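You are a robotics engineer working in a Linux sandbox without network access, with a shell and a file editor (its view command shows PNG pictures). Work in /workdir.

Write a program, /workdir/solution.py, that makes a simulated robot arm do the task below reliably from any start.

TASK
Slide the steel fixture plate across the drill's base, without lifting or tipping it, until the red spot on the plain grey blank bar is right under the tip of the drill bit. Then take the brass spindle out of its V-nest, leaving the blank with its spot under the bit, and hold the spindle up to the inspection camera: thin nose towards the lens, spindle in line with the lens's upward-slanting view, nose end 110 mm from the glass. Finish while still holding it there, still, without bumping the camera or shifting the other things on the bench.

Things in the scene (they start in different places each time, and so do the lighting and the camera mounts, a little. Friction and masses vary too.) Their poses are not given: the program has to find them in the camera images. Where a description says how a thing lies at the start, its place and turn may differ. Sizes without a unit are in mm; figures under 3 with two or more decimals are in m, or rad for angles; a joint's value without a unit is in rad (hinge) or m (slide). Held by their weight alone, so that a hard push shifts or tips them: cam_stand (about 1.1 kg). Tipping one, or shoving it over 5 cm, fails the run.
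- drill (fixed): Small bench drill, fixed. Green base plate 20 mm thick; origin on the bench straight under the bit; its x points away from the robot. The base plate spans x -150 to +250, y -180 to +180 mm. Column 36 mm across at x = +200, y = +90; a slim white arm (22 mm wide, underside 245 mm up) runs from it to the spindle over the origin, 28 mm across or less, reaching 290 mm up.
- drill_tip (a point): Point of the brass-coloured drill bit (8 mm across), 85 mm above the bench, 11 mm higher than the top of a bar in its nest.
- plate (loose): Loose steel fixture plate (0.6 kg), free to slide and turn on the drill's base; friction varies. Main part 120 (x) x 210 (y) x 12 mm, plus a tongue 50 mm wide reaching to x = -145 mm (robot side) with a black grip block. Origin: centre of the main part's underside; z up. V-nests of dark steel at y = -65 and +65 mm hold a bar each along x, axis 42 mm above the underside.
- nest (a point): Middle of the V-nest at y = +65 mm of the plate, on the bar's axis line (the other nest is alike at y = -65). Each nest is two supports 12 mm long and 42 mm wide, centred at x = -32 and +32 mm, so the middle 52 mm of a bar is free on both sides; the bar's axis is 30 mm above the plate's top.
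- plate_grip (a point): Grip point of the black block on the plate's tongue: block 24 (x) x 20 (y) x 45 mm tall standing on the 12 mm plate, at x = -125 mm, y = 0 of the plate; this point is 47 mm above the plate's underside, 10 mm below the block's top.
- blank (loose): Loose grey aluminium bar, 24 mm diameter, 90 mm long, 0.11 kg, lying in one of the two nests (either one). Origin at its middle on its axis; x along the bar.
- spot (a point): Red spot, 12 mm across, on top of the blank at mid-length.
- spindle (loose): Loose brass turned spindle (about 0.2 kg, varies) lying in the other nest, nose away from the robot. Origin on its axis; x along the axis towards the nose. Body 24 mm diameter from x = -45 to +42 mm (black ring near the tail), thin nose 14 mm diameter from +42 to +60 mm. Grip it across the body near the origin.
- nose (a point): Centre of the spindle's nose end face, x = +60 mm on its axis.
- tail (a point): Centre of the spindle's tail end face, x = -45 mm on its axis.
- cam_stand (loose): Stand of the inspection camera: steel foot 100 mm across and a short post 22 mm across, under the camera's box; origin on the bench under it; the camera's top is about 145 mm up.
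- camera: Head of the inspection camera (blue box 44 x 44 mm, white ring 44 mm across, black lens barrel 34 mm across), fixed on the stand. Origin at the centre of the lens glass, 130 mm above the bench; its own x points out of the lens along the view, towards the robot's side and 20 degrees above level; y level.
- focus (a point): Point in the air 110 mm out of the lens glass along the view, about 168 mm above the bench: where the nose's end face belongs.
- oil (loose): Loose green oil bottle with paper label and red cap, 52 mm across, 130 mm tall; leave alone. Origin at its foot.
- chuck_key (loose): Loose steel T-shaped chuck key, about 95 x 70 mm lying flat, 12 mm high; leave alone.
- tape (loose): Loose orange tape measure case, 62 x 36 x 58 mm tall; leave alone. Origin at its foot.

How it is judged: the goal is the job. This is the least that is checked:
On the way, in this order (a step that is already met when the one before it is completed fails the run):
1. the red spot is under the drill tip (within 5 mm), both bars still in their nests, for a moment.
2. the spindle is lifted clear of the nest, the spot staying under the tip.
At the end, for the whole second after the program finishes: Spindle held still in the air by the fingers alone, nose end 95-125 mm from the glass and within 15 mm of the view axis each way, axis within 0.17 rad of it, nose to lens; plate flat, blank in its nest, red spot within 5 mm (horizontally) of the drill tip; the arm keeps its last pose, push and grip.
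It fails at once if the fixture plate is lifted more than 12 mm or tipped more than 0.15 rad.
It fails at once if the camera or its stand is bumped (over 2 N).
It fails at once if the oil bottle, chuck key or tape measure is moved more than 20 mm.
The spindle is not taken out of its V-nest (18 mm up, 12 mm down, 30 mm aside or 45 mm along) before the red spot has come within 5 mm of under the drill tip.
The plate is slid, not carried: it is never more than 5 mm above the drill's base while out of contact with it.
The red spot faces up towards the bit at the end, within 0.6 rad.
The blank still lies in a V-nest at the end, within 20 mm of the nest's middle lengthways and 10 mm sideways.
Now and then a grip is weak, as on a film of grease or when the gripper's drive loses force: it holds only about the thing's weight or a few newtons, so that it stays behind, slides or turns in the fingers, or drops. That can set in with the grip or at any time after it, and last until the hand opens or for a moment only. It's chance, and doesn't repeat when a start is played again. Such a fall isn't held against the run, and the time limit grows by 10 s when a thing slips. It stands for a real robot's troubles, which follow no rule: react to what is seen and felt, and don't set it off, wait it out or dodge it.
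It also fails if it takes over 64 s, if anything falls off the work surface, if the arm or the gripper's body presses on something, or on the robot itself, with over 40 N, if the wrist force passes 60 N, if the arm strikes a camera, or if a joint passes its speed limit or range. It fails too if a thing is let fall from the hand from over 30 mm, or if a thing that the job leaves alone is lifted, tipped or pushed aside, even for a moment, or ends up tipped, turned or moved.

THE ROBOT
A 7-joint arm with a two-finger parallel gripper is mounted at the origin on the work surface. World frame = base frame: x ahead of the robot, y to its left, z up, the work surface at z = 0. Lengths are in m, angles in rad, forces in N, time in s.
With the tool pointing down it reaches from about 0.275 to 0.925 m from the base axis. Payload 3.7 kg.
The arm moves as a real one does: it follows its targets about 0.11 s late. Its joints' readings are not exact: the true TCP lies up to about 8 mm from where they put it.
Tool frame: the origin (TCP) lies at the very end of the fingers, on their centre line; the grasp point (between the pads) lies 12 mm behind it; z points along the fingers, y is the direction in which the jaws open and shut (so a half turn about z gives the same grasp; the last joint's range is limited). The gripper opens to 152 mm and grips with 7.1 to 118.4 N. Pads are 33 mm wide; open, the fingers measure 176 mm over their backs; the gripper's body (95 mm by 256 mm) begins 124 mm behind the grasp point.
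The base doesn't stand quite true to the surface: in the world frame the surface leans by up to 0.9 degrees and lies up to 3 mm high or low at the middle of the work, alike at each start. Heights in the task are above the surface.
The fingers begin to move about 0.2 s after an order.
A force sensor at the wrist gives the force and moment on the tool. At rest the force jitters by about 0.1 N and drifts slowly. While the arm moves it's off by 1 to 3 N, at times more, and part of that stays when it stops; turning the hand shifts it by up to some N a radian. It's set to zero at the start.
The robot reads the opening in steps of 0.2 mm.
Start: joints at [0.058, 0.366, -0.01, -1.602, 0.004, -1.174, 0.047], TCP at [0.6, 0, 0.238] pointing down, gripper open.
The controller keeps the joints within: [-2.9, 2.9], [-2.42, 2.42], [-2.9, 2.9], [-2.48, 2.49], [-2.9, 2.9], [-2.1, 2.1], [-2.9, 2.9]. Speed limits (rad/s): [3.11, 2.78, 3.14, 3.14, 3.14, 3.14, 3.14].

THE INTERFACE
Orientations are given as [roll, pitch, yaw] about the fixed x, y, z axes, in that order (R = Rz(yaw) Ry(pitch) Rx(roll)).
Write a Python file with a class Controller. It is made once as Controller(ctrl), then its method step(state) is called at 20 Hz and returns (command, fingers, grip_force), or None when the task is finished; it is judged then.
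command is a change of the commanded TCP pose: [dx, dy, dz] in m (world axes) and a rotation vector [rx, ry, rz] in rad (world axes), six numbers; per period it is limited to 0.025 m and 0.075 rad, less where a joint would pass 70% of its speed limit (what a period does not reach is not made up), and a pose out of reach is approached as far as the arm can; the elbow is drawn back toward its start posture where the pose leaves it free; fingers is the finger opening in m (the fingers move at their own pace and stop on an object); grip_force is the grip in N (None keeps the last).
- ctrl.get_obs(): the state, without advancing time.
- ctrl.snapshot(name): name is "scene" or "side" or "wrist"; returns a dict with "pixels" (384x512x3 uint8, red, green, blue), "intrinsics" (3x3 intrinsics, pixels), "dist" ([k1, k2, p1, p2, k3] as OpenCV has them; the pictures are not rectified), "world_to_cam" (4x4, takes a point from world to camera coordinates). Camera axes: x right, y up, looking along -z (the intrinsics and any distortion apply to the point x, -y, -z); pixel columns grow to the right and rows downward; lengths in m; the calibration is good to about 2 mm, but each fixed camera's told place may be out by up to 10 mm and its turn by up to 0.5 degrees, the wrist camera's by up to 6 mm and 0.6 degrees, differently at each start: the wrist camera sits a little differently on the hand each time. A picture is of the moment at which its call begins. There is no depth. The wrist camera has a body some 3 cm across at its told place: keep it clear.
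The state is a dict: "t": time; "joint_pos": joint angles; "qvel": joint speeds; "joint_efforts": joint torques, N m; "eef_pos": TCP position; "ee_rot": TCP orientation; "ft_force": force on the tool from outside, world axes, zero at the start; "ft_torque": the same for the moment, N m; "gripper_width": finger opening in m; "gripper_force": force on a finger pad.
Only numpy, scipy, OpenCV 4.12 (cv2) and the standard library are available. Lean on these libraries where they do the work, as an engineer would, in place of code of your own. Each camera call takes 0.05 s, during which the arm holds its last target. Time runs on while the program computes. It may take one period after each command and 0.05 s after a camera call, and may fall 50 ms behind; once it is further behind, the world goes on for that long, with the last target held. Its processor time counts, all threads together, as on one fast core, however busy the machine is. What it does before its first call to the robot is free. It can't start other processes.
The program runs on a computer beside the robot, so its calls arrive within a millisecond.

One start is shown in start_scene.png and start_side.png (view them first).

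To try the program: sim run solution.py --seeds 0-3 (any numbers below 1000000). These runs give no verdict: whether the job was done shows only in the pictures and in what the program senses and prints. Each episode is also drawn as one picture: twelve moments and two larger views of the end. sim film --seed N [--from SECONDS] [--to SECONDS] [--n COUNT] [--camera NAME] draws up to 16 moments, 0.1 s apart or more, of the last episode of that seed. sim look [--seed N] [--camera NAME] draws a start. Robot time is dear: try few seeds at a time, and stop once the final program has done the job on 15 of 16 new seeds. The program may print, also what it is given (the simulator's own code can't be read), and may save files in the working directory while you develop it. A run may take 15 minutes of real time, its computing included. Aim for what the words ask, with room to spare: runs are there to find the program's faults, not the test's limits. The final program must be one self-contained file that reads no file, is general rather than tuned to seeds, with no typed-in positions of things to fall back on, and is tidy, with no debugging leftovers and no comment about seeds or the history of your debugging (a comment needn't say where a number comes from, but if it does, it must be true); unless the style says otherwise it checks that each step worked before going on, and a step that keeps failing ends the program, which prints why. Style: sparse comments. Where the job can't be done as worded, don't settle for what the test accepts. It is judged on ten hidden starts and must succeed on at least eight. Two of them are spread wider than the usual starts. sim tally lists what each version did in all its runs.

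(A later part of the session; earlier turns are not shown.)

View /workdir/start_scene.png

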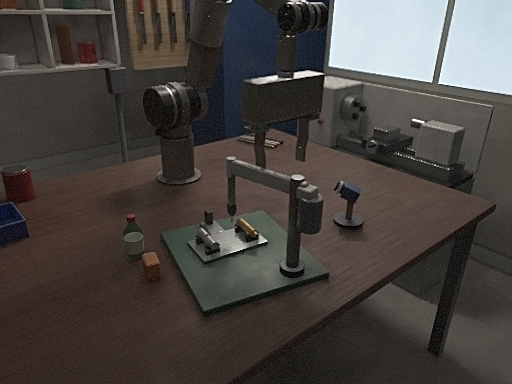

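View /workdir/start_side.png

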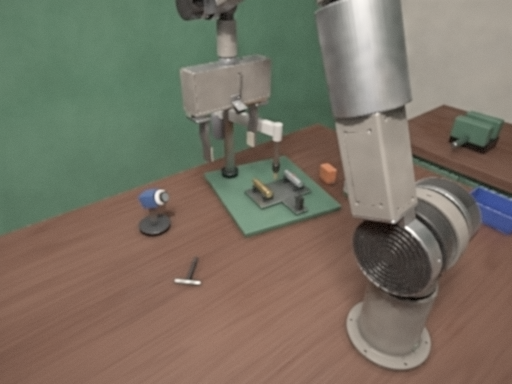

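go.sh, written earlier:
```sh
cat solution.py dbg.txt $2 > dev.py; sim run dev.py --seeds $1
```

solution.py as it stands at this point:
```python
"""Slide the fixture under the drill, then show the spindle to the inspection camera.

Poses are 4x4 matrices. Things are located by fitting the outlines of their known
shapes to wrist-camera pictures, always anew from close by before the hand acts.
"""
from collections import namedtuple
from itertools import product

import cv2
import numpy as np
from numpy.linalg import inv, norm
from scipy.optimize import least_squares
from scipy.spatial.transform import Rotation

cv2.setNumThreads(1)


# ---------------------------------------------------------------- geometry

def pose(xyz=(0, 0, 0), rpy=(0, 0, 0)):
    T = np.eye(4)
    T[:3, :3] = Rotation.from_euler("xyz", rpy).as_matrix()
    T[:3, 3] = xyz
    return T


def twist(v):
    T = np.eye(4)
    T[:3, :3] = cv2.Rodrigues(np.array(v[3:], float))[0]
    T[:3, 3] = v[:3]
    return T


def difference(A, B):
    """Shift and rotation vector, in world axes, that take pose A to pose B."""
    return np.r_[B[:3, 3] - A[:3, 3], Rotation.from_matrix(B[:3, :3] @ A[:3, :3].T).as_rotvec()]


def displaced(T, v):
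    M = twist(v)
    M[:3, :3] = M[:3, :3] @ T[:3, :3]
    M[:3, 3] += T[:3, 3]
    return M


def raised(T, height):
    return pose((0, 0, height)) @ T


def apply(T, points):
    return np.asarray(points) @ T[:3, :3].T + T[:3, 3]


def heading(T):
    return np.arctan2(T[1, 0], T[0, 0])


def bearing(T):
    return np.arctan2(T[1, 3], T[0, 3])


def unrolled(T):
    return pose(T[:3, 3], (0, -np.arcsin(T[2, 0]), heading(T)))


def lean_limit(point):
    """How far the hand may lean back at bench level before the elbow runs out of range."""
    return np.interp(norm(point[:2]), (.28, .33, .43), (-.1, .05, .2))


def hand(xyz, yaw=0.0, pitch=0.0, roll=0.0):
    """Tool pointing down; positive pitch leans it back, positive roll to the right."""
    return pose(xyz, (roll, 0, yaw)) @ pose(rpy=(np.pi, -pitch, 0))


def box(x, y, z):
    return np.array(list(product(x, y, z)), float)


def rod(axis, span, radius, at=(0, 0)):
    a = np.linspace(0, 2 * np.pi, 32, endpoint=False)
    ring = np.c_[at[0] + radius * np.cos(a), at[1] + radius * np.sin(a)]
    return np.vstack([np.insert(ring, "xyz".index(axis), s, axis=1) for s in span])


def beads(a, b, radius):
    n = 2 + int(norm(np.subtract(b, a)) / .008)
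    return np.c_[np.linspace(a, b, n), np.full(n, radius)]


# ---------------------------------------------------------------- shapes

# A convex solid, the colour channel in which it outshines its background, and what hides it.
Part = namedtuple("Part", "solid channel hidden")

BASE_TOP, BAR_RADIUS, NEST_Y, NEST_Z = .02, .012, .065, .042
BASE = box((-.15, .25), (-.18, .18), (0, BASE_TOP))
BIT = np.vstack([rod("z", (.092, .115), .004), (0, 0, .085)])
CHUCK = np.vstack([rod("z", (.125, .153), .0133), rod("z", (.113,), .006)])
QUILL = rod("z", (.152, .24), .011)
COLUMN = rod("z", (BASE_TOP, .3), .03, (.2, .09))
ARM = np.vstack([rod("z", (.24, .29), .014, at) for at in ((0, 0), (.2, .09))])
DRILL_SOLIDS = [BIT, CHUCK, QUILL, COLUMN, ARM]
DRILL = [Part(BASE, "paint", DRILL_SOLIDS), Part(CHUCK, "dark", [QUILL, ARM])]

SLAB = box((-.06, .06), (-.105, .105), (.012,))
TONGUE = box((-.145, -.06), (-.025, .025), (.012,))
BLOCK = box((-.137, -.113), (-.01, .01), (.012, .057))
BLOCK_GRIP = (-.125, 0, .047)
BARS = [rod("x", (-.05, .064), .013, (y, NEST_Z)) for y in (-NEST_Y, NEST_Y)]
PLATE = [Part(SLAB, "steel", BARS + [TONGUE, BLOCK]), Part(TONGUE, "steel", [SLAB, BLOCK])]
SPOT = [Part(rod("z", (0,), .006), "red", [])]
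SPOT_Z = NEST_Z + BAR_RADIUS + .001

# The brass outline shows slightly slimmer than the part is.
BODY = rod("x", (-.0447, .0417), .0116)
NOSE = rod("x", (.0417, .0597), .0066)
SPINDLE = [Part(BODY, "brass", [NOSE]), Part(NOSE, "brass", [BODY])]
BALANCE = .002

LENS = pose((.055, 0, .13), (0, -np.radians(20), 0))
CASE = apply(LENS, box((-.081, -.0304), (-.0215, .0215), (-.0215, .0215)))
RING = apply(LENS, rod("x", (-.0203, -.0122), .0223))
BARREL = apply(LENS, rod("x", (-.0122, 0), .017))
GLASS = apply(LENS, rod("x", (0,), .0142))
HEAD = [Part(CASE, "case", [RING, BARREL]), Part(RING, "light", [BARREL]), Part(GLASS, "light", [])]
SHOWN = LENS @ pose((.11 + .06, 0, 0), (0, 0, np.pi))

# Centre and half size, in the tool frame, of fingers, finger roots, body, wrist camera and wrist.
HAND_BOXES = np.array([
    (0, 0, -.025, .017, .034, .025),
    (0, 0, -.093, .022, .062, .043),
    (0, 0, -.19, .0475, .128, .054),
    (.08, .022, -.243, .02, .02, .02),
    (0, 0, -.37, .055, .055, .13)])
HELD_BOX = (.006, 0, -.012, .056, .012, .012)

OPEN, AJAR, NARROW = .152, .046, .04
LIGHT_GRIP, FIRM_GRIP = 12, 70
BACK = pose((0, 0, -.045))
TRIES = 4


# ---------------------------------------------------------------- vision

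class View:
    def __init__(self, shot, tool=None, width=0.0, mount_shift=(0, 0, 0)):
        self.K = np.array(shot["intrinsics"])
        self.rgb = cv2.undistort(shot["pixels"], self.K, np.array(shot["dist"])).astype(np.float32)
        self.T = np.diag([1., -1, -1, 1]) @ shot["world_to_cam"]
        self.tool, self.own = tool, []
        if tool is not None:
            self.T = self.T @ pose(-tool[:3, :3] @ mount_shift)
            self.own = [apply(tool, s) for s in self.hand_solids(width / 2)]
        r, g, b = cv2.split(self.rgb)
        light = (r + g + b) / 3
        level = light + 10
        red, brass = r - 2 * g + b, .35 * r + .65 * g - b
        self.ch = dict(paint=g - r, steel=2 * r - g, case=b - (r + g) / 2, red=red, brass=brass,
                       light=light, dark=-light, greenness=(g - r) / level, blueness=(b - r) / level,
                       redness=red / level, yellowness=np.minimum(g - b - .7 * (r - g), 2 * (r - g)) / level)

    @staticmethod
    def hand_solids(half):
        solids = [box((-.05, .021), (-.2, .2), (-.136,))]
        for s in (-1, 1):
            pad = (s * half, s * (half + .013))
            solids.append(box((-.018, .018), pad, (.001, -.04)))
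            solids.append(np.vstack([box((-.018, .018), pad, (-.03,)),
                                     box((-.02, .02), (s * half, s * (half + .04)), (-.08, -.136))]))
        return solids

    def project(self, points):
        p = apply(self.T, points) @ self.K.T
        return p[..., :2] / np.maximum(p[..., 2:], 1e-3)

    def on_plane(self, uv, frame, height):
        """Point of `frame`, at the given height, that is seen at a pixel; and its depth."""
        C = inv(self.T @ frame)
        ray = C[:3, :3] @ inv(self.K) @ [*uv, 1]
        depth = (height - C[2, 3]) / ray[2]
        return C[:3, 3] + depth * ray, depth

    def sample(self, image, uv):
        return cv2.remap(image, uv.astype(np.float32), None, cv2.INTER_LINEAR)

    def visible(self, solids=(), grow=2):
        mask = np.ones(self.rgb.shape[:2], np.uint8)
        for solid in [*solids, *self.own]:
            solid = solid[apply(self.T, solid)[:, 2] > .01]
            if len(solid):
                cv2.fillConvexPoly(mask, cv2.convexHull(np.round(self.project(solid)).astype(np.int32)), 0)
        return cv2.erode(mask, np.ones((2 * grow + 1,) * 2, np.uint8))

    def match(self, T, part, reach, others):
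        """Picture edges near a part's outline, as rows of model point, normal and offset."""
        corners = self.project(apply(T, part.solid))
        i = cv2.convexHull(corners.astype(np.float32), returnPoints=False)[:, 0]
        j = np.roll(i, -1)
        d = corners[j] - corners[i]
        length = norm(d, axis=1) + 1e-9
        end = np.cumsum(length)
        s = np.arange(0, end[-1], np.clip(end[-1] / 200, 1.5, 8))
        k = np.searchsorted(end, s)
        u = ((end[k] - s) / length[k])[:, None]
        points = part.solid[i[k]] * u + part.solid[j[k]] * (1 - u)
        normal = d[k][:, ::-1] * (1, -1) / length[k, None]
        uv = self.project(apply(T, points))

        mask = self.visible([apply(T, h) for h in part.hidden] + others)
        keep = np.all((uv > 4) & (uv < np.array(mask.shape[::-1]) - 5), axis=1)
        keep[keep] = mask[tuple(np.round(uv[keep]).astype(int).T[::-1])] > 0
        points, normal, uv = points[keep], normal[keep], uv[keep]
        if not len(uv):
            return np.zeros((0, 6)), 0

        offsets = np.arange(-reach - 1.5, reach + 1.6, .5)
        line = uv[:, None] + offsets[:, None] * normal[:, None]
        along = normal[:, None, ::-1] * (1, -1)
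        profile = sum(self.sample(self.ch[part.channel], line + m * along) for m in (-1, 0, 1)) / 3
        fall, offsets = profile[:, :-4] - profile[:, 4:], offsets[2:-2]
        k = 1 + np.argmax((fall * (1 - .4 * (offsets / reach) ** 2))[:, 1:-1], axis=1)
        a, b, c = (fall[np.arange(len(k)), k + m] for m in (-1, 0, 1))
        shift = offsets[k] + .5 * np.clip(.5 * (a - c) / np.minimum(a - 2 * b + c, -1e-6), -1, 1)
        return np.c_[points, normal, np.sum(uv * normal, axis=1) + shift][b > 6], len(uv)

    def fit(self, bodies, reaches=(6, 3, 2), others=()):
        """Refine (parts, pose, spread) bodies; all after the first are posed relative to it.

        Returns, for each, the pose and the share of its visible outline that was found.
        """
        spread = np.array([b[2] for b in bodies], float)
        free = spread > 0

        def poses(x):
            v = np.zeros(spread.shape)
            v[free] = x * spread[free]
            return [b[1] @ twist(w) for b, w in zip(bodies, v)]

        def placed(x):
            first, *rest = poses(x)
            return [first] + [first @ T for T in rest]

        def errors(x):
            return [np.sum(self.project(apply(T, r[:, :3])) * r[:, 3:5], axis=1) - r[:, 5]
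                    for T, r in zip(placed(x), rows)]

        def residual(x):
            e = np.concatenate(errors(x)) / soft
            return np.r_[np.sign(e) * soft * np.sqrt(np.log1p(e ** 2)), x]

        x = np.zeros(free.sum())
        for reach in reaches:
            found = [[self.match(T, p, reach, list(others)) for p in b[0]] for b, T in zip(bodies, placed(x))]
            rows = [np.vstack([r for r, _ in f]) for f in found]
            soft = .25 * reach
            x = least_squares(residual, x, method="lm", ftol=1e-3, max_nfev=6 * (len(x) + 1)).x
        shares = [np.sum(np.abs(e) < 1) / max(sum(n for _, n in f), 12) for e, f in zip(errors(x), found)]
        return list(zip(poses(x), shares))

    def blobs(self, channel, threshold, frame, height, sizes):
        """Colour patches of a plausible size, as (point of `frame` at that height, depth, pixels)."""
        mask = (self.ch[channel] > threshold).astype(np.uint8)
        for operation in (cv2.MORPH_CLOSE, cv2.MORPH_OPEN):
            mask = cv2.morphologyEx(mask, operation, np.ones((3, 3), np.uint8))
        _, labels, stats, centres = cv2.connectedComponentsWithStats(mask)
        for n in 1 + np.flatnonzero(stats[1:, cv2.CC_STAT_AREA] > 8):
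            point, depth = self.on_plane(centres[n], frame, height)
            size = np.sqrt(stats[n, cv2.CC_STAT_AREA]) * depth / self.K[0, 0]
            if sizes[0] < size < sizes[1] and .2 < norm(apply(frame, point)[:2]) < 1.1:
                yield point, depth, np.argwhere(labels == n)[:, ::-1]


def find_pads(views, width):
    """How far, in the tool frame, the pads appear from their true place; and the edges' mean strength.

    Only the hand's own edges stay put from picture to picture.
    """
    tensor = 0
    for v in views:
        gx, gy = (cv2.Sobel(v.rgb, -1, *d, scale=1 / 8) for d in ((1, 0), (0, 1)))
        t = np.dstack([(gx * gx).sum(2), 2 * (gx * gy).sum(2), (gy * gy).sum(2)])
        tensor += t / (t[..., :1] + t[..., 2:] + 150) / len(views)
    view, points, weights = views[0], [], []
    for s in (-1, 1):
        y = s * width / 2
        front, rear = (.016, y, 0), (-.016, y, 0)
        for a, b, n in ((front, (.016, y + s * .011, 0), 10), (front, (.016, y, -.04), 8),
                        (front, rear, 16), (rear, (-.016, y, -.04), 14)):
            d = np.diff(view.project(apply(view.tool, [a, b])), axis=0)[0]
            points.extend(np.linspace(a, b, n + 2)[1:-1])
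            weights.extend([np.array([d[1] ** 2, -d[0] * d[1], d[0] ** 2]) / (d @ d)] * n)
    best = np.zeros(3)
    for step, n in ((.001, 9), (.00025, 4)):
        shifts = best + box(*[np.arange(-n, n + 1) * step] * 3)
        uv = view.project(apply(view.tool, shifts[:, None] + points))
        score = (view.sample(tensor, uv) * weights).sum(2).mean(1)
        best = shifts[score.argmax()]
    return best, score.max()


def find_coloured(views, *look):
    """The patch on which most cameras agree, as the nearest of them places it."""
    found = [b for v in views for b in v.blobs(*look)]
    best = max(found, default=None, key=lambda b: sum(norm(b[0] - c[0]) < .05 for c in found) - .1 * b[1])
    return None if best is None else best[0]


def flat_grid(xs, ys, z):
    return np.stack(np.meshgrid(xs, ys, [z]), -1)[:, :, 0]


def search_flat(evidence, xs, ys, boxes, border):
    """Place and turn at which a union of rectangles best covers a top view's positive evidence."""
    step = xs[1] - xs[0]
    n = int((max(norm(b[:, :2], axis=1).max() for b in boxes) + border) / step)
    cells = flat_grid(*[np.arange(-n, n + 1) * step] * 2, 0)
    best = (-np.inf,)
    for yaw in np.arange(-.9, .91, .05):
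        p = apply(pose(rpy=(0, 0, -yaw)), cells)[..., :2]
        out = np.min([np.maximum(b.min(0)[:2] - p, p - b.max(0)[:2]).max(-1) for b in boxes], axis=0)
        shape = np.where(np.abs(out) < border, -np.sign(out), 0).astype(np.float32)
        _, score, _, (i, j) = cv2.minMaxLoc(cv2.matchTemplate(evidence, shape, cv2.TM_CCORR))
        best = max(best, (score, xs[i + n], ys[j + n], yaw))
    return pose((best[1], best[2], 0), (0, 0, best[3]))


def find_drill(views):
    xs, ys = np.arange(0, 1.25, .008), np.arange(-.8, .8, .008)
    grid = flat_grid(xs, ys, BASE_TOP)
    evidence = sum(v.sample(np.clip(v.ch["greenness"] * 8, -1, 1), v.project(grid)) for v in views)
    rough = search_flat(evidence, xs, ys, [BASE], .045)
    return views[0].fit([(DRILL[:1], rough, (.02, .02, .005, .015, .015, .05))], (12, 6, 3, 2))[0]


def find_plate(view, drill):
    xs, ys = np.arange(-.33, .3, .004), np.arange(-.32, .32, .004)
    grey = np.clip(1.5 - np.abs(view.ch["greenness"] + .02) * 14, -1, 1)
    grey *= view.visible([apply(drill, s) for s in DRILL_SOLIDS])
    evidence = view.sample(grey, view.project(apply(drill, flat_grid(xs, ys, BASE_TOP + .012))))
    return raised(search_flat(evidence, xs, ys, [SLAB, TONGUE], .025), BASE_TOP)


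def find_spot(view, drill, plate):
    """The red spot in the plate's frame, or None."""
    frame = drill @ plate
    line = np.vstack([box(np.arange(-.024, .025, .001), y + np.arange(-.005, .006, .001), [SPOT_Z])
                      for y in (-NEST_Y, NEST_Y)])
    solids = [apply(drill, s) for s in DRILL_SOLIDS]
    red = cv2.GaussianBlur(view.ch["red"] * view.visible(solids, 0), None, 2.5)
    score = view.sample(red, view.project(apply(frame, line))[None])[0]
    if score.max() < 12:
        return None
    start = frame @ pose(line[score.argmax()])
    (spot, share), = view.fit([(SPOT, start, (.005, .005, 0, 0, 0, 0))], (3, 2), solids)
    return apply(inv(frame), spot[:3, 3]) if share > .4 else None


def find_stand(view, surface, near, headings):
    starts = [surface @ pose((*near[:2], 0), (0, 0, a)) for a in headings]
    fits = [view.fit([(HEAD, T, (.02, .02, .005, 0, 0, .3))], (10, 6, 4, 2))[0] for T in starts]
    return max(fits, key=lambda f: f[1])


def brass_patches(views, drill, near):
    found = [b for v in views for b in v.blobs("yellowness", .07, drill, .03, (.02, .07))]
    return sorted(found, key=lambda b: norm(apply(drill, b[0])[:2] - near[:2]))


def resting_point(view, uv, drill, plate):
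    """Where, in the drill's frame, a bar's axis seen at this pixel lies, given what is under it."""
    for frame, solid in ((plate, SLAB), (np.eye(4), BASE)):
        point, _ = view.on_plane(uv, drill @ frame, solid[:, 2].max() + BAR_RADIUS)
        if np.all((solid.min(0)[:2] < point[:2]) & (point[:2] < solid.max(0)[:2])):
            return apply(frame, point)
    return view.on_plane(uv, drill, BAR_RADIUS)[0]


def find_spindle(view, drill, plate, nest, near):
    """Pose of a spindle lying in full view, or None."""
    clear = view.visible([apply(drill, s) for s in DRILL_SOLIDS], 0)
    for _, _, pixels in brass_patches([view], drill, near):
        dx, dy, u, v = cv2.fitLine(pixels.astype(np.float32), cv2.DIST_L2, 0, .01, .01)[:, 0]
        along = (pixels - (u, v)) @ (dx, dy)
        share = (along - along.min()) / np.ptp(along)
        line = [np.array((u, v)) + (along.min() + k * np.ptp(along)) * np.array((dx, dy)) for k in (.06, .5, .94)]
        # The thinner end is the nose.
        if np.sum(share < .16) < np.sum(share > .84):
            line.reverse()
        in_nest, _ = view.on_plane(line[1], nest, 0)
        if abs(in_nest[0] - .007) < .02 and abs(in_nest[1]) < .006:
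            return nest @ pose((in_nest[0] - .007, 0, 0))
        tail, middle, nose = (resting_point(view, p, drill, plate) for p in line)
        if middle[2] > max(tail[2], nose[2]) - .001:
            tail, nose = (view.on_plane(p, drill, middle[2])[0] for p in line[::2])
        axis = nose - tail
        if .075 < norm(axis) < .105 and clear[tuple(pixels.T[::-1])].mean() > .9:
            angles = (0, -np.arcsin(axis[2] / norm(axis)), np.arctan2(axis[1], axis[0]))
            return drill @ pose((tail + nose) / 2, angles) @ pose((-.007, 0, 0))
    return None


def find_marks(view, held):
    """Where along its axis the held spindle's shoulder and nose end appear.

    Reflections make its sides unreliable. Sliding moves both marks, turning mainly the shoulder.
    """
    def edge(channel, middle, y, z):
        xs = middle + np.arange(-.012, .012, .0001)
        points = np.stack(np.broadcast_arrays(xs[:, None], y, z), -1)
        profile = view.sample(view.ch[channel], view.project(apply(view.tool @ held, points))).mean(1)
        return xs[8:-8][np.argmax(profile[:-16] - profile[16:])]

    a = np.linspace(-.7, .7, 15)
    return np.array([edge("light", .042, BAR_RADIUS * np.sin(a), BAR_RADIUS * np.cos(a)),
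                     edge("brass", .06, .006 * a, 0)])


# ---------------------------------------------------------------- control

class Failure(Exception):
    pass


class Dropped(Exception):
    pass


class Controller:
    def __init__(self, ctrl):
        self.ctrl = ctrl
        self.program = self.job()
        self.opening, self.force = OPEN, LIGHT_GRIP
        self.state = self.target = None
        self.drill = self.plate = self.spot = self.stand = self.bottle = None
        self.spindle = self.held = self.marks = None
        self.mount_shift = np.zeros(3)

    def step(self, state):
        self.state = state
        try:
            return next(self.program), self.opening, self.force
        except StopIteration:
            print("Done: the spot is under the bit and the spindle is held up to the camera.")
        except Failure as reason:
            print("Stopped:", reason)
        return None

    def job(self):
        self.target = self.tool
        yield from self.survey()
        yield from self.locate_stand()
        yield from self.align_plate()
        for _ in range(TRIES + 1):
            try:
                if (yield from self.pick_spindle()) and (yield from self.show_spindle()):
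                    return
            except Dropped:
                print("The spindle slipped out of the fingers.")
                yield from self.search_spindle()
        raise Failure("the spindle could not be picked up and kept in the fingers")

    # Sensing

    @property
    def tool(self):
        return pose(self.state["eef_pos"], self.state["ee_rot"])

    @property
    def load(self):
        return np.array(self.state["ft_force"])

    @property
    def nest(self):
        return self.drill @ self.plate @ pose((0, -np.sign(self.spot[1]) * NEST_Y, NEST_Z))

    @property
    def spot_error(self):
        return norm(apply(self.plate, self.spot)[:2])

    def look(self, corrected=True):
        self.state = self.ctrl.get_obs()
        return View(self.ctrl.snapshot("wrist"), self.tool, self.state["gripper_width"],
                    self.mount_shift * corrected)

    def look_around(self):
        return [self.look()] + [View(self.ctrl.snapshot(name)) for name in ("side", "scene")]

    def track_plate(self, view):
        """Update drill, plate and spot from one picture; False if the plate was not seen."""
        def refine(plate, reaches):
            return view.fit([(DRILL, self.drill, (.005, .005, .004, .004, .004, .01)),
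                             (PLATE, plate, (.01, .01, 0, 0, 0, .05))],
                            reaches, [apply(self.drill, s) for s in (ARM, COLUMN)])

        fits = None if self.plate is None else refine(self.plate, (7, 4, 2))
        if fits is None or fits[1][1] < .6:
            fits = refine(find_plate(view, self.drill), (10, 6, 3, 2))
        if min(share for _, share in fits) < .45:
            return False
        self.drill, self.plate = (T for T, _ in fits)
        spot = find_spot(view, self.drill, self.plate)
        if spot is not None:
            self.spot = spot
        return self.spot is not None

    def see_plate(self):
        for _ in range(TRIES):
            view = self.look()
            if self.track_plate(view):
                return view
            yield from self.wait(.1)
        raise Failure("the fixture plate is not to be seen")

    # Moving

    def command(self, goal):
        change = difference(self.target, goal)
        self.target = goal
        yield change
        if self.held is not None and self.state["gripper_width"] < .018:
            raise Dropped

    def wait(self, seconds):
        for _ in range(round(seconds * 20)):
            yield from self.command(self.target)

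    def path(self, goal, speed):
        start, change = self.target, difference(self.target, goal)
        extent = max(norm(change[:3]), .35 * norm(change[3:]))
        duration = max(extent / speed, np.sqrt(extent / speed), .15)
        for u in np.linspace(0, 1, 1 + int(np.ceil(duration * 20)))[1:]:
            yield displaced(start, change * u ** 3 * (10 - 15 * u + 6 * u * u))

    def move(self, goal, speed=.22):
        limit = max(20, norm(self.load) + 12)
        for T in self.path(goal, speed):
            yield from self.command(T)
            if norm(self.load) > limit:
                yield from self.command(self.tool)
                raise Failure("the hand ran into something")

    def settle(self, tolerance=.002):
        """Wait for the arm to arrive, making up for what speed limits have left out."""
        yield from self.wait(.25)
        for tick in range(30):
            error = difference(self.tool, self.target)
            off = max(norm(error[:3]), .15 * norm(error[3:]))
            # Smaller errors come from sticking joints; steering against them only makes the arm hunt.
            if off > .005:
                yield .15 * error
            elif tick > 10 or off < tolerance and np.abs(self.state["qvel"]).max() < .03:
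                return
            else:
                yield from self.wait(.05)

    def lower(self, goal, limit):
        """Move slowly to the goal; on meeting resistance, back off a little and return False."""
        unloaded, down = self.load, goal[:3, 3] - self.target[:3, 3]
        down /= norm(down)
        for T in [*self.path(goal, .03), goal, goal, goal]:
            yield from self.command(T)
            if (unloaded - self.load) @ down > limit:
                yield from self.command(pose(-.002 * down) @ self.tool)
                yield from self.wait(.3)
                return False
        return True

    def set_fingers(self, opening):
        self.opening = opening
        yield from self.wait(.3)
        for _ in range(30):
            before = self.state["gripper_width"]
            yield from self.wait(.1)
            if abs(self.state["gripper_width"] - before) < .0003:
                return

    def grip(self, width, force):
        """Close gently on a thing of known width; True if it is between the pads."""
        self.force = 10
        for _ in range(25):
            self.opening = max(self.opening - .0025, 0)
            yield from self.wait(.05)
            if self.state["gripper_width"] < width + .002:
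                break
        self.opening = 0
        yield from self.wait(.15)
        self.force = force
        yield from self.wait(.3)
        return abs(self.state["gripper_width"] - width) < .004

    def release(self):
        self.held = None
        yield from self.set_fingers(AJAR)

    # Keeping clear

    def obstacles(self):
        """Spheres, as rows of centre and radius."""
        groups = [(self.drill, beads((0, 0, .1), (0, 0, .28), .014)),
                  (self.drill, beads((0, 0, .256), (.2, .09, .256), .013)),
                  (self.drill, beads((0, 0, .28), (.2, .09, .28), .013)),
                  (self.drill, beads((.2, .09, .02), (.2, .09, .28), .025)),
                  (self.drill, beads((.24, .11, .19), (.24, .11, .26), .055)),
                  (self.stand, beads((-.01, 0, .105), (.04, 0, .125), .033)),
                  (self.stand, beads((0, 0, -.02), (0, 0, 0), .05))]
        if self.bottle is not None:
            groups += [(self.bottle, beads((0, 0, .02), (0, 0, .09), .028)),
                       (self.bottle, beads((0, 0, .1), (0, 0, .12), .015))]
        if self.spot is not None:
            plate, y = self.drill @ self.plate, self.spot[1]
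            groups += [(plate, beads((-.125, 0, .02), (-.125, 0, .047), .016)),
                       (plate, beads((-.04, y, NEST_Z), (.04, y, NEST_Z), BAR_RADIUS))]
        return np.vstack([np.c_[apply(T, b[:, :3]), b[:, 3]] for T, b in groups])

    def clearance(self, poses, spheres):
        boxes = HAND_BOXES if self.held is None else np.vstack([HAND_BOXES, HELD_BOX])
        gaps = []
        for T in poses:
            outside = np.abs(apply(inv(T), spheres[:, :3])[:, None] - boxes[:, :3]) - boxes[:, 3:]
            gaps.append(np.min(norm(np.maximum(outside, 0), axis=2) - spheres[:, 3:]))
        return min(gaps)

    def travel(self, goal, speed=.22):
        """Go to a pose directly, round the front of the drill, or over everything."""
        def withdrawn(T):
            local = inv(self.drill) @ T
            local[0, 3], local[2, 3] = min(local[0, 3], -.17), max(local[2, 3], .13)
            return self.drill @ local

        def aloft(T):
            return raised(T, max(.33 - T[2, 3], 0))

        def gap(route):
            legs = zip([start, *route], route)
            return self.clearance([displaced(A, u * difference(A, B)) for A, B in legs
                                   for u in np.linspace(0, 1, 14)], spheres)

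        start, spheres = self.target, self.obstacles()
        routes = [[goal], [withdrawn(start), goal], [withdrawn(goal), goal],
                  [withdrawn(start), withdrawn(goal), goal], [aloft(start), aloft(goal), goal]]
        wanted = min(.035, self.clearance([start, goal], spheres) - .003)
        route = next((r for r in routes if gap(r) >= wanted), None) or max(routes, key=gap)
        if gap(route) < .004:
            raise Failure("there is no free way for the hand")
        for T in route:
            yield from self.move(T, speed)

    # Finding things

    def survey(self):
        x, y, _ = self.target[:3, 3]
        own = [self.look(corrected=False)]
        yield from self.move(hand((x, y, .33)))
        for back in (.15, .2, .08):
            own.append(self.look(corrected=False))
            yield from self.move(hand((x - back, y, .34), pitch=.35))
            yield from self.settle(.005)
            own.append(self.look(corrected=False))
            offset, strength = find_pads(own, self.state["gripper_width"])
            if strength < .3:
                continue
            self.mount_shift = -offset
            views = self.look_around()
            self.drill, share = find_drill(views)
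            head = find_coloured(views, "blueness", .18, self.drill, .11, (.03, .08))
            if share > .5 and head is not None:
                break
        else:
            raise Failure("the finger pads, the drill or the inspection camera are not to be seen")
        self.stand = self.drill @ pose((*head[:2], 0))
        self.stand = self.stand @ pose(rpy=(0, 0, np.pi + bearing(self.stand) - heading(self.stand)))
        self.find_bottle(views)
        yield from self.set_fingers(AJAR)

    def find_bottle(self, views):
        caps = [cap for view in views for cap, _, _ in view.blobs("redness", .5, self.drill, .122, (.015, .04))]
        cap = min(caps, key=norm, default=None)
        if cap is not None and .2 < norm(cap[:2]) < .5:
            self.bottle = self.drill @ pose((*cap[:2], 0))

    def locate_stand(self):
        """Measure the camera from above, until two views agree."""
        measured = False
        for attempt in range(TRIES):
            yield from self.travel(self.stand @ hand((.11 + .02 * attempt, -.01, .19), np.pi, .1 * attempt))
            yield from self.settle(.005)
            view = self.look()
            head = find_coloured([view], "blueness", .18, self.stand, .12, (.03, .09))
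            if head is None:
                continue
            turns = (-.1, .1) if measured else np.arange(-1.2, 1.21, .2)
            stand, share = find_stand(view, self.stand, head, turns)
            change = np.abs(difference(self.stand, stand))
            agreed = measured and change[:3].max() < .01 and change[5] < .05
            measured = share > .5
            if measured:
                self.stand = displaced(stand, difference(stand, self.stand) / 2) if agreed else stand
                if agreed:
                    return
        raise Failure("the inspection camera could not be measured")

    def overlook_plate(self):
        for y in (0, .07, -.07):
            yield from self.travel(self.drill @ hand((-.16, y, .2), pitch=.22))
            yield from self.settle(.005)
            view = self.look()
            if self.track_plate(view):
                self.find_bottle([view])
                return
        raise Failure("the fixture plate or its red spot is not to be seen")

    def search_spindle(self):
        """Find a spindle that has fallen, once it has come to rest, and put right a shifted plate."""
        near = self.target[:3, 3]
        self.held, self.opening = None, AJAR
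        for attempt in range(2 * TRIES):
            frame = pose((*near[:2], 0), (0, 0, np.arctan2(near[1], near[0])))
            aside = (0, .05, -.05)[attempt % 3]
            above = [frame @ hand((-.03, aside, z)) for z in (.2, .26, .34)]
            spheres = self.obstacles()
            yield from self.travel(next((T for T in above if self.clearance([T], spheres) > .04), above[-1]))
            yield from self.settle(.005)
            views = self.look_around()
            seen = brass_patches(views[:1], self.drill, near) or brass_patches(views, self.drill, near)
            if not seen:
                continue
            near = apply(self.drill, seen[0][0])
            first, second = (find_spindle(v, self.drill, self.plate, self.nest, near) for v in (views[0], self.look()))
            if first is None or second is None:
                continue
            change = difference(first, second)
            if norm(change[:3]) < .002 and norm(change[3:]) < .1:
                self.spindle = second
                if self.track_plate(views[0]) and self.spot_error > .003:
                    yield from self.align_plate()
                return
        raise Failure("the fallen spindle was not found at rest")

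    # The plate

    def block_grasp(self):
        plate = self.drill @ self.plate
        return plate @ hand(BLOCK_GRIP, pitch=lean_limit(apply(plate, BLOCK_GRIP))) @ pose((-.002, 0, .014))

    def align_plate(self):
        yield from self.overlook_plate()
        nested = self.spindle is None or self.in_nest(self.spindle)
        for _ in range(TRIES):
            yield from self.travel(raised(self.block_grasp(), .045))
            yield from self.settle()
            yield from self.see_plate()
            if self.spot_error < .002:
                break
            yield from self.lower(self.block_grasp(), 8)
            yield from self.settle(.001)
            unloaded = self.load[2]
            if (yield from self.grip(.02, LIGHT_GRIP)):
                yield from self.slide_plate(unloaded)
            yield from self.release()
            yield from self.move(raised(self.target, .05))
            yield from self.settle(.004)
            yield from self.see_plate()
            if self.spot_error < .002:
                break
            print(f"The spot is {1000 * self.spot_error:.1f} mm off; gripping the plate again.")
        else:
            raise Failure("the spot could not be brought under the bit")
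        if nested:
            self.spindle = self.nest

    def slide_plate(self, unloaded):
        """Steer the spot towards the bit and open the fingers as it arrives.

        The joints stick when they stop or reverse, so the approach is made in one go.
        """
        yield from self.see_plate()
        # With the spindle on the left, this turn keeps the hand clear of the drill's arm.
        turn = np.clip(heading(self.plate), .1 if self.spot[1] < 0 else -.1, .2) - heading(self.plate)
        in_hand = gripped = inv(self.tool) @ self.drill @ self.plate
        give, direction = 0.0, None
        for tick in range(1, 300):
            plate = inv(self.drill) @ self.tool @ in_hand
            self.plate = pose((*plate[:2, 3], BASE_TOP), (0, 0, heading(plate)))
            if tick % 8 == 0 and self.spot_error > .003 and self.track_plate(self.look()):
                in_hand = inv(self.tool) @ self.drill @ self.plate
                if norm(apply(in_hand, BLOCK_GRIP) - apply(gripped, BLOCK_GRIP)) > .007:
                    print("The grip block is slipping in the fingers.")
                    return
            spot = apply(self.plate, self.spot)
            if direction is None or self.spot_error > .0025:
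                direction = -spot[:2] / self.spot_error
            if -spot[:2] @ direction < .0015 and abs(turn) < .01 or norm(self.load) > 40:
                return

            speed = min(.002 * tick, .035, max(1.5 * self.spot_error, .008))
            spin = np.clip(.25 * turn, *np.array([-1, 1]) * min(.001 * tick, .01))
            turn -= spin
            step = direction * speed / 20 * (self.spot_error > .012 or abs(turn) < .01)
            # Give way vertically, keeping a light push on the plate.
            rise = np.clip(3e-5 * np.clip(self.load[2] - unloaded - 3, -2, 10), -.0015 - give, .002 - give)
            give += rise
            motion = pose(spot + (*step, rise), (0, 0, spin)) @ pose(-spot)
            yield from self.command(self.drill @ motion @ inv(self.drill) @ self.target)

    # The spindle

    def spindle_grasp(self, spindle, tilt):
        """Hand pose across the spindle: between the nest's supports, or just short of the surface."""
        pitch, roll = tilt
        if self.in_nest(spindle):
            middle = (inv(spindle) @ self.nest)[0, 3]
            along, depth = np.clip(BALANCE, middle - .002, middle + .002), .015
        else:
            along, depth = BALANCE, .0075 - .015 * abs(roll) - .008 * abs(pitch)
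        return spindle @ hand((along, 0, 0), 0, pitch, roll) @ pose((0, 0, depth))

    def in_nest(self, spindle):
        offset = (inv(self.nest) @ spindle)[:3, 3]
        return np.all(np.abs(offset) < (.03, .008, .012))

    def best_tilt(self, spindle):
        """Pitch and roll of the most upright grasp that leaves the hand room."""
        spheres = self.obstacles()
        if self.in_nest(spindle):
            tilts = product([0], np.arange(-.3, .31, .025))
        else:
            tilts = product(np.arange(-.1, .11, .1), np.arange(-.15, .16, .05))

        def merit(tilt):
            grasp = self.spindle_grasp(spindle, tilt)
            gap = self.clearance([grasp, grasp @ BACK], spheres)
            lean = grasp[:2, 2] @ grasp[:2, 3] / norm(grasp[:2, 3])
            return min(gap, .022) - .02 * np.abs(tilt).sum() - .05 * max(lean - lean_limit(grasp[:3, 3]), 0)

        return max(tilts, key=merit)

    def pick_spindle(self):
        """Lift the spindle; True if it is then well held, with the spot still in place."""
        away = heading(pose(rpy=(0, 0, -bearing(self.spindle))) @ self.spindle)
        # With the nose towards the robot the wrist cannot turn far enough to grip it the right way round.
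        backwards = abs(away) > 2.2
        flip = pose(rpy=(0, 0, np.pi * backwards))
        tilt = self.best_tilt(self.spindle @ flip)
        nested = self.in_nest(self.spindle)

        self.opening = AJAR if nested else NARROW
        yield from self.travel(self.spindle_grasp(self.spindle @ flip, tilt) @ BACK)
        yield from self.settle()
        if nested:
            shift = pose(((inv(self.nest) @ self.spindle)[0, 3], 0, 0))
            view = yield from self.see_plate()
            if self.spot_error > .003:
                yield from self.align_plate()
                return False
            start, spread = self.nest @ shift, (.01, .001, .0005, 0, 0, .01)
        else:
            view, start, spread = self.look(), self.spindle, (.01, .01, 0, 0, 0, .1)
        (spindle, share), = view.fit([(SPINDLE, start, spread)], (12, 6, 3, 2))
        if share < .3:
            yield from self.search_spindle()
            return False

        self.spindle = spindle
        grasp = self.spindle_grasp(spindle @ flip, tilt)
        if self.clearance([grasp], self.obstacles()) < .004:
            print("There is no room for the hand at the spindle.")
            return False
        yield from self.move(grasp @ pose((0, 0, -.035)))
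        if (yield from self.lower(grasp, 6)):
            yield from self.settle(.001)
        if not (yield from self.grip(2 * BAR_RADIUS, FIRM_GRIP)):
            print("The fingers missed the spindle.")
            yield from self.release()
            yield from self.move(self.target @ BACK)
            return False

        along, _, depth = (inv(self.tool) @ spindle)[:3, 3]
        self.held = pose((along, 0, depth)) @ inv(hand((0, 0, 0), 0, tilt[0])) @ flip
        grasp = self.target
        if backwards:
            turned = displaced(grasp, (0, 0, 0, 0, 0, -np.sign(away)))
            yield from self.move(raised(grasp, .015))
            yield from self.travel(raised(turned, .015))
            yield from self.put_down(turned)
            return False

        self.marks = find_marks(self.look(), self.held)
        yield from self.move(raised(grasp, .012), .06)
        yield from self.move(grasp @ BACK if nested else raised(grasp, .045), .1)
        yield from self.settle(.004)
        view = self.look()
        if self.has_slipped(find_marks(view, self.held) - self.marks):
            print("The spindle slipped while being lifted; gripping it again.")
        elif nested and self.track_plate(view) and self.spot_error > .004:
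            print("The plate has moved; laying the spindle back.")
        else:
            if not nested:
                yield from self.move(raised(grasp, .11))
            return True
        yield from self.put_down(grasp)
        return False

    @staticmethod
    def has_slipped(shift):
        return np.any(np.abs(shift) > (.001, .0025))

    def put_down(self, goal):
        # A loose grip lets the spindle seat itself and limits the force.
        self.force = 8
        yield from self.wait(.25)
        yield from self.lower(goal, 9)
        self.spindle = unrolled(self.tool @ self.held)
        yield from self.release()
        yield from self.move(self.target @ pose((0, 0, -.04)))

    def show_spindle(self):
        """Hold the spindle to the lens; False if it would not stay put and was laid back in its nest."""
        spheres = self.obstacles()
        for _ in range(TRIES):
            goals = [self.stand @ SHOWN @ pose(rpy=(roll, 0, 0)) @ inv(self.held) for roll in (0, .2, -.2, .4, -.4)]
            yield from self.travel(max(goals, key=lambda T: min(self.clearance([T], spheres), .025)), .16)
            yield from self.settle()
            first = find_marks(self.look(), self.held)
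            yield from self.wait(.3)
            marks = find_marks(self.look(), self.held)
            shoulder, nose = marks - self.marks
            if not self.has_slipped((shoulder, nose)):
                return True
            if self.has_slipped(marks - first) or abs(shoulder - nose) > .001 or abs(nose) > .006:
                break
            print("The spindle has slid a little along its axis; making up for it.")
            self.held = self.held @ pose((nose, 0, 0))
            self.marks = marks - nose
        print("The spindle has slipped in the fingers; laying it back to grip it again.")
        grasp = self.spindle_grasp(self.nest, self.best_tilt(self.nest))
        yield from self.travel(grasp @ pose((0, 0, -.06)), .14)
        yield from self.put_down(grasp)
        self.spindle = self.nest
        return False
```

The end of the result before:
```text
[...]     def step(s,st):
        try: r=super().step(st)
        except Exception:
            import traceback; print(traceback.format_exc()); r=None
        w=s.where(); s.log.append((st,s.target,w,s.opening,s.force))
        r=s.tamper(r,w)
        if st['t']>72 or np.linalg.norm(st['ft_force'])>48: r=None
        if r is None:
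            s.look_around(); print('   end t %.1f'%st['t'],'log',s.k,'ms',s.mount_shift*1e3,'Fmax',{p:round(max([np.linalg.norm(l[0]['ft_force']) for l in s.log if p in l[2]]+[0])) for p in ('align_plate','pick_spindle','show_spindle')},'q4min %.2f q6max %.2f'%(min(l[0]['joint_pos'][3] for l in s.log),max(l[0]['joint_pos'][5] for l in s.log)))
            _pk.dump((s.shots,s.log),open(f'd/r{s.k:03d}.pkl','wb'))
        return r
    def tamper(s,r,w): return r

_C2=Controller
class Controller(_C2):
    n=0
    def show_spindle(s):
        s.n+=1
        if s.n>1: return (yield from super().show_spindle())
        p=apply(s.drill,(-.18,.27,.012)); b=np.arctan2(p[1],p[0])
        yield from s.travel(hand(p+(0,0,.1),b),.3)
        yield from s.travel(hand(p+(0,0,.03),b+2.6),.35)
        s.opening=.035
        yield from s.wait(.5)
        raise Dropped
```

```bash
cd /workdir && cat -n solution.py | sed -n 798,1000p
```

```text
   798	            turn -= spin
   799	            step = direction * speed / 20 * (self.spot_error > .012 or abs(turn) < .01)
   800	            # Give way vertically, keeping a light push on the plate.
   801	            rise = np.clip(3e-5 * np.clip(self.load[2] - unloaded - 3, -2, 10), -.0015 - give, .002 - give)
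   802	            give += rise
   803	            motion = pose(spot + (*step, rise), (0, 0, spin)) @ pose(-spot)
   804	            yield from self.command(self.drill @ motion @ inv(self.drill) @ self.target)
   805	
   806	    # The spindle
   807	
   808	    def spindle_grasp(self, spindle, tilt):
   809	        """Hand pose across the spindle: between the nest's supports, or just short of the surface."""
   810	        pitch, roll = tilt
   811	        if self.in_nest(spindle):
   812	            middle = (inv(spindle) @ self.nest)[0, 3]
   813	            along, depth = np.clip(BALANCE, middle - .002, middle + .002), .015
   814	        else:
   815	            along, depth = BALANCE, .0075 - .015 * abs(roll) - .008 * abs(pitch)
   816	        return spindle @ hand((along, 0, 0), 0, pitch, roll) @ pose((0, 0, depth))
   817	
   818	    def in_nest(self, spindle):
   819	        offset = (inv(self.nest) @ spindle)[:3, 3]
   820	        return np.all(np.abs(offset) < (.03, .008, .012))
   821	
   822	    def best_tilt(self, spindle):
   823	        """Pitch and roll of the most upright grasp that leaves the hand room."""
   824	        spheres = self.obstacles()
   825	        if self.in_nest(spindle):
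   826	            tilts = product([0], np.arange(-.3, .31, .025))
   827	        else:
   828	            tilts = product(np.arange(-.1, .11, .1), np.arange(-.15, .16, .05))
   829	
   830	        def merit(tilt):
   831	            grasp = self.spindle_grasp(spindle, tilt)
   832	            gap = self.clearance([grasp, grasp @ BACK], spheres)
   833	            lean = grasp[:2, 2] @ grasp[:2, 3] / norm(grasp[:2, 3])
   834	            return min(gap, .022) - .02 * np.abs(tilt).sum() - .05 * max(lean - lean_limit(grasp[:3, 3]), 0)
   835	
   836	        return max(tilts, key=merit)
   837	
   838	    def pick_spindle(self):
   839	        """Lift the spindle; True if it is then well held, with the spot still in place."""
   840	        away = heading(pose(rpy=(0, 0, -bearing(self.spindle))) @ self.spindle)
   841	        # With the nose towards the robot the wrist cannot turn far enough to grip it the right way round.
   842	        backwards = abs(away) > 2.2
   843	        flip = pose(rpy=(0, 0, np.pi * backwards))
   844	        tilt = self.best_tilt(self.spindle @ flip)
   845	        nested = self.in_nest(self.spindle)
   846	
   847	        self.opening = AJAR if nested else NARROW
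   848	        yield from self.travel(self.spindle_grasp(self.spindle @ flip, tilt) @ BACK)
   849	        yield from self.settle()
   850	        if nested:
   851	            shift = pose(((inv(self.nest) @ self.spindle)[0, 3], 0, 0))
   852	            view = yield from self.see_plate()
   853	            if self.spot_error > .003:
   854	                yield from self.align_plate()
   855	                return False
   856	            start, spread = self.nest @ shift, (.01, .001, .0005, 0, 0, .01)
   857	        else:
   858	            view, start, spread = self.look(), self.spindle, (.01, .01, 0, 0, 0, .1)
   859	        (spindle, share), = view.fit([(SPINDLE, start, spread)], (12, 6, 3, 2))
   860	        if share < .3:
   861	            yield from self.search_spindle()
   862	            return False
   863	
   864	        self.spindle = spindle
   865	        grasp = self.spindle_grasp(spindle @ flip, tilt)
   866	        if self.clearance([grasp], self.obstacles()) < .004:
   867	            print("There is no room for the hand at the spindle.")
   868	            return False
   869	        yield from self.move(grasp @ pose((0, 0, -.035)))
   870	        if (yield from self.lower(grasp, 6)):
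   871	            yield from self.settle(.001)
   872	        if not (yield from self.grip(2 * BAR_RADIUS, FIRM_GRIP)):
   873	            print("The fingers missed the spindle.")
   874	            yield from self.release()
   875	            yield from self.move(self.target @ BACK)
   876	            return False
   877	
   878	        along, _, depth = (inv(self.tool) @ spindle)[:3, 3]
   879	        self.held = pose((along, 0, depth)) @ inv(hand((0, 0, 0), 0, tilt[0])) @ flip
   880	        grasp = self.target
   881	        if backwards:
   882	            turned = displaced(grasp, (0, 0, 0, 0, 0, -np.sign(away)))
   883	            yield from self.move(raised(grasp, .015))
   884	            yield from self.travel(raised(turned, .015))
   885	            yield from self.put_down(turned)
   886	            return False
   887	
   888	        self.marks = find_marks(self.look(), self.held)
   889	        yield from self.move(raised(grasp, .012), .06)
   890	        yield from self.move(grasp @ BACK if nested else raised(grasp, .045), .1)
   891	        yield from self.settle(.004)
   892	        view = self.look()
   893	        if self.has_slipped(find_marks(view, self.held) - self.marks):
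   894	            print("The spindle slipped while being lifted; gripping it again.")
   895	        elif nested and self.track_plate(view) and self.spot_error > .004:
   896	            print("The plate has moved; laying the spindle back.")
   897	        else:
   898	            if not nested:
   899	                yield from self.move(raised(grasp, .11))
   900	            return True
   901	        yield from self.put_down(grasp)
   902	        return False
   903	
   904	    @staticmethod
   905	    def has_slipped(shift):
   906	        return np.any(np.abs(shift) > (.001, .0025))
   907	
   908	    def put_down(self, goal):
   909	        # A loose grip lets the spindle seat itself and limits the force.
   910	        self.force = 8
   911	        yield from self.wait(.25)
   912	        yield from self.lower(goal, 9)
   913	        self.spindle = unrolled(self.tool @ self.held)
   914	        yield from self.release()
   915	        yield from self.move(self.target @ pose((0, 0, -.04)))
   916	
   917	    def show_spindle(self):
   918	        """Hold the spindle to the lens; False if it would not stay put and was laid back in its nest."""
   919	        spheres = self.obstacles()
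   920	        for _ in range(TRIES):
   921	            goals = [self.stand @ SHOWN @ pose(rpy=(roll, 0, 0)) @ inv(self.held) for roll in (0, .2, -.2, .4, -.4)]
   922	            yield from self.travel(max(goals, key=lambda T: min(self.clearance([T], spheres), .025)), .16)
   923	            yield from self.settle()
   924	            first = find_marks(self.look(), self.held)
   925	            yield from self.wait(.3)
   926	            marks = find_marks(self.look(), self.held)
   927	            shoulder, nose = marks - self.marks
   928	            if not self.has_slipped((shoulder, nose)):
   929	                return True
   930	            if self.has_slipped(marks - first) or abs(shoulder - nose) > .001 or abs(nose) > .006:
   931	                break
   932	            print("The spindle has slid a little along its axis; making up for it.")
   933	            self.held = self.held @ pose((nose, 0, 0))
   934	            self.marks = marks - nose
   935	        print("The spindle has slipped in the fingers; laying it back to grip it again.")
   936	        grasp = self.spindle_grasp(self.nest, self.best_tilt(self.nest))
   937	        yield from self.travel(grasp @ pose((0, 0, -.06)), .14)
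   938	        yield from self.put_down(grasp)
   939	        self.spindle = self.nest
   940	        return False
```

```bash
cd /workdir && python3 - <<'E'
s=open('solution.py').read()
def rep(a,b):
    global s
    assert s.count(a)==1,a
    s=s.replace(a,b)
rep("""        self.find_bottle(views)
        yield from self.set_fingers(AJAR)
""","""        self.find_bottle(views)
        self.opening = AJAR
        yield from self.wait(.5)
""")
rep("""            yield from self.put_down(turned)
""","""            yield from self.put_down(turned, nested)
""")
rep("""        yield from self.put_down(grasp)
        return False

    @static""","""        yield from self.put_down(grasp, nested)
        return False

    @static""")
rep("""    def put_down(self, goal):
        # A loose grip lets the spindle seat itself and limits the force.
        self.force = 8
        yield from self.wait(.25)
        yield from self.lower(goal, 9)
        self.spindle = unrolled(self.tool @ self.held)
""","""    def put_down(self, grasp, nested):
        """Lower with a loose grip, which lets the spindle seat itself; keep the fingertips off a flat surface."""
        margin = 0 if nested else .005
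        self.force = 8
        yield from self.wait(.25)
        yield from self.lower(raised(grasp, margin), 9)
        self.spindle = raised(unrolled(self.tool @ self.held), -margin)
""")
rep("""        yield from self.travel(grasp @ pose((0, 0, -.06)), .14)
        yield from self.put_down(grasp)
""","""        yield from self.travel(grasp @ pose((0, 0, -.06)), .18)
        yield from self.put_down(grasp, nested=True)
""")
rep("spheres), .025)), .16)","spheres), .025)), .18)")
open('solution.py','w').write(s)
E
sh go.sh 12 back.txt
```

```text
seed 12: stopped at 44.88 s: the force at the wrist passed 60 N (44.88 s, 0.28 s of it while the program computed)
  peaks (forces smoothed over 0.04 s; joint_speed as a share of its limit): {'wrist_N': 61.63, 'joint_speed': 0.45}
  printed:
       stand [ 0.6269  0.3886 -0.0055] -2.925 q 0.92
       stand [ 0.6271  0.3887 -0.0052] -2.930 q 0.97
       10.2 plate True D [ 0.5545 -0.1452 -0.0007] -0.14 P [-0.0089 -0.0152] -0.114 spot [-1.5 50.5] seen
       11.3 plate True D [ 0.5552 -0.1451 -0.0009] -0.14 P [-0.0089 -0.0153] -0.117 spot [-1.1 50. ] seen
       19.1 plate True D [ 0.5554 -0.1453 -0.0005] -0.14 P [-0.0041 -0.0655] -0.048 spot [0.  0.3] seen
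       tilt [0.   0.23] gap 0.018 bottle [-0.0555 -0.279 ]
       21.5 plate True D [ 0.5538 -0.1445  0.0002] -0.14 P [-0.0048 -0.066 ] -0.050 spot [-0.5 -0.5] seen
       marks [43.4 61.4] held [ 0.0007  0.     -0.0157]
       marks [43.4 61.4] held [ 0.0007  0.     -0.0157]
       25.9 plate True D [ 0.5539 -0.1446  0.0002] -0.14 P [-0.0049 -0.0658] -0.048 spot [-0.3 -0.3] seen
    The spindle slipped out of the fingers.
       36.3 plate True D [ 0.5518 -0.1487 -0.0033] -0.14 P [-0.0033 -0.0641] -0.051 spot [1.8 0.9] seen
       tilt [0. 0.] gap 0.140 bottle [-0.0516 -0.2754]
seed 12 drawn, picture: /workdir/pics/film_39_12.png
1 run
  File "<stdin>", line 28
    ""","""    def put_down(self, grasp, nested):
        ^^^^^^^^^^^^^^^^^^^^^^^^^^^^^^^^^^^^^^^^^
SyntaxError: invalid syntax. Perhaps you forgot a comma?
```

```bash
cd /workdir && cat > ed.py <<'E'
s=open('solution.py').read()
def rep(a,b):
    global s
    assert s.count(a)==1,a
    s=s.replace(a,b)
rep('''        self.find_bottle(views)
        yield from self.set_fingers(AJAR)
''','''        self.find_bottle(views)
        self.opening = AJAR
        yield from self.wait(.5)
''')
rep('''            yield from self.put_down(turned)
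''','''            yield from self.put_down(turned, nested)
''')
rep('''        yield from self.put_down(grasp)
        return False

    @static''','''        yield from self.put_down(grasp, nested)
        return False

    @static''')
rep('''    def put_down(self, goal):
        # A loose grip lets the spindle seat itself and limits the force.
        self.force = 8
        yield from self.wait(.25)
        yield from self.lower(goal, 9)
        self.spindle = unrolled(self.tool @ self.held)
''','''    def put_down(self, grasp, nested):
        """Lower with a loose grip, so that the spindle seats itself; keep the fingertips off a flat surface."""
        margin = 0 if nested else .005
        self.force = 8
        yield from self.wait(.25)
        yield from self.lower(raised(grasp, margin), 9)
        self.spindle = raised(unrolled(self.tool @ self.held), -margin)
''')
rep('''        yield from self.travel(grasp @ pose((0, 0, -.06)), .14)
        yield from self.put_down(grasp)
''','''        yield from self.travel(grasp @ pose((0, 0, -.06)), .18)
        yield from self.put_down(grasp, nested=True)
''')
rep("spheres), .025)), .16)","spheres), .025)), .18)")
open('solution.py','w').write(s)
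E
python3 ed.py && sh go.sh 12 back.txt
```

```text
seed 12: ran (61.88 s, 0.28 s of it while the program computed)
  peaks (forces smoothed over 0.04 s; joint_speed as a share of its limit): {'wrist_N': 26.02, 'joint_speed': 0.45}
  printed:
       stand [ 0.6267  0.3888 -0.0054] -2.924 q 0.91
       stand [ 0.6269  0.3889 -0.0052] -2.930 q 0.97
       9.7 plate True D [ 0.5544 -0.1452 -0.0006] -0.14 P [-0.0087 -0.0151] -0.114 spot [-1.7 50.5] seen
       10.8 plate True D [ 0.5552 -0.1451 -0.0008] -0.14 P [-0.0088 -0.0153] -0.116 spot [-1.2 50. ] seen
       18.6 plate True D [ 0.5552 -0.1453 -0.0006] -0.14 P [-0.0055 -0.0662] -0.054 spot [-1.5 -0.4] seen
       tilt [0.   0.23] gap 0.018 bottle [-0.0571 -0.2784]
       21.1 plate True D [ 0.5536 -0.1445  0.0001] -0.14 P [-0.0061 -0.0667] -0.056 spot [-1.4 -1.2] seen
       marks [43.3 61.7] held [ 0.0004  0.     -0.0157]
       marks [43.8 61.6] held [ 0.0004  0.     -0.0157]
       25.4 plate True D [ 0.5537 -0.1446  0.    ] -0.14 P [-0.0062 -0.0666] -0.054 spot [-1.5 -1.2] seen
    The spindle slipped out of the fingers.
       35.8 plate True D [ 0.5516 -0.1488 -0.0033] -0.14 P [-0.0045 -0.0648] -0.057 spot [ 1.  -0.1] seen
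       tilt [0. 0.] gap 0.140 bottle [-0.0527 -0.2748]
       tilt [0. 0.] gap 0.152 bottle [-0.0527 -0.2748]
       marks [43.3 61.1] held [-0.002   0.     -0.0067]
       marks [43.3 60.5] held [-0.002   0.     -0.0067]
       marks [43.1 61.2] held [-0.002   0.     -0.0067]
       marks [43.1 61.2] held [-0.002   0.     -0.0067]
    Done: the spot is under the bit and the spindle is held up to the camera.
       end t 60.4 log 21 ms [-2.   1.5  6. ] Fmax {'align_plate': 26, 'pick_spindle': 27, 'show_spindle': 5} q4min -2.31 q6max -0.32
seed 12 drawn, picture: /workdir/pics/film_40_12.png
1 run
```

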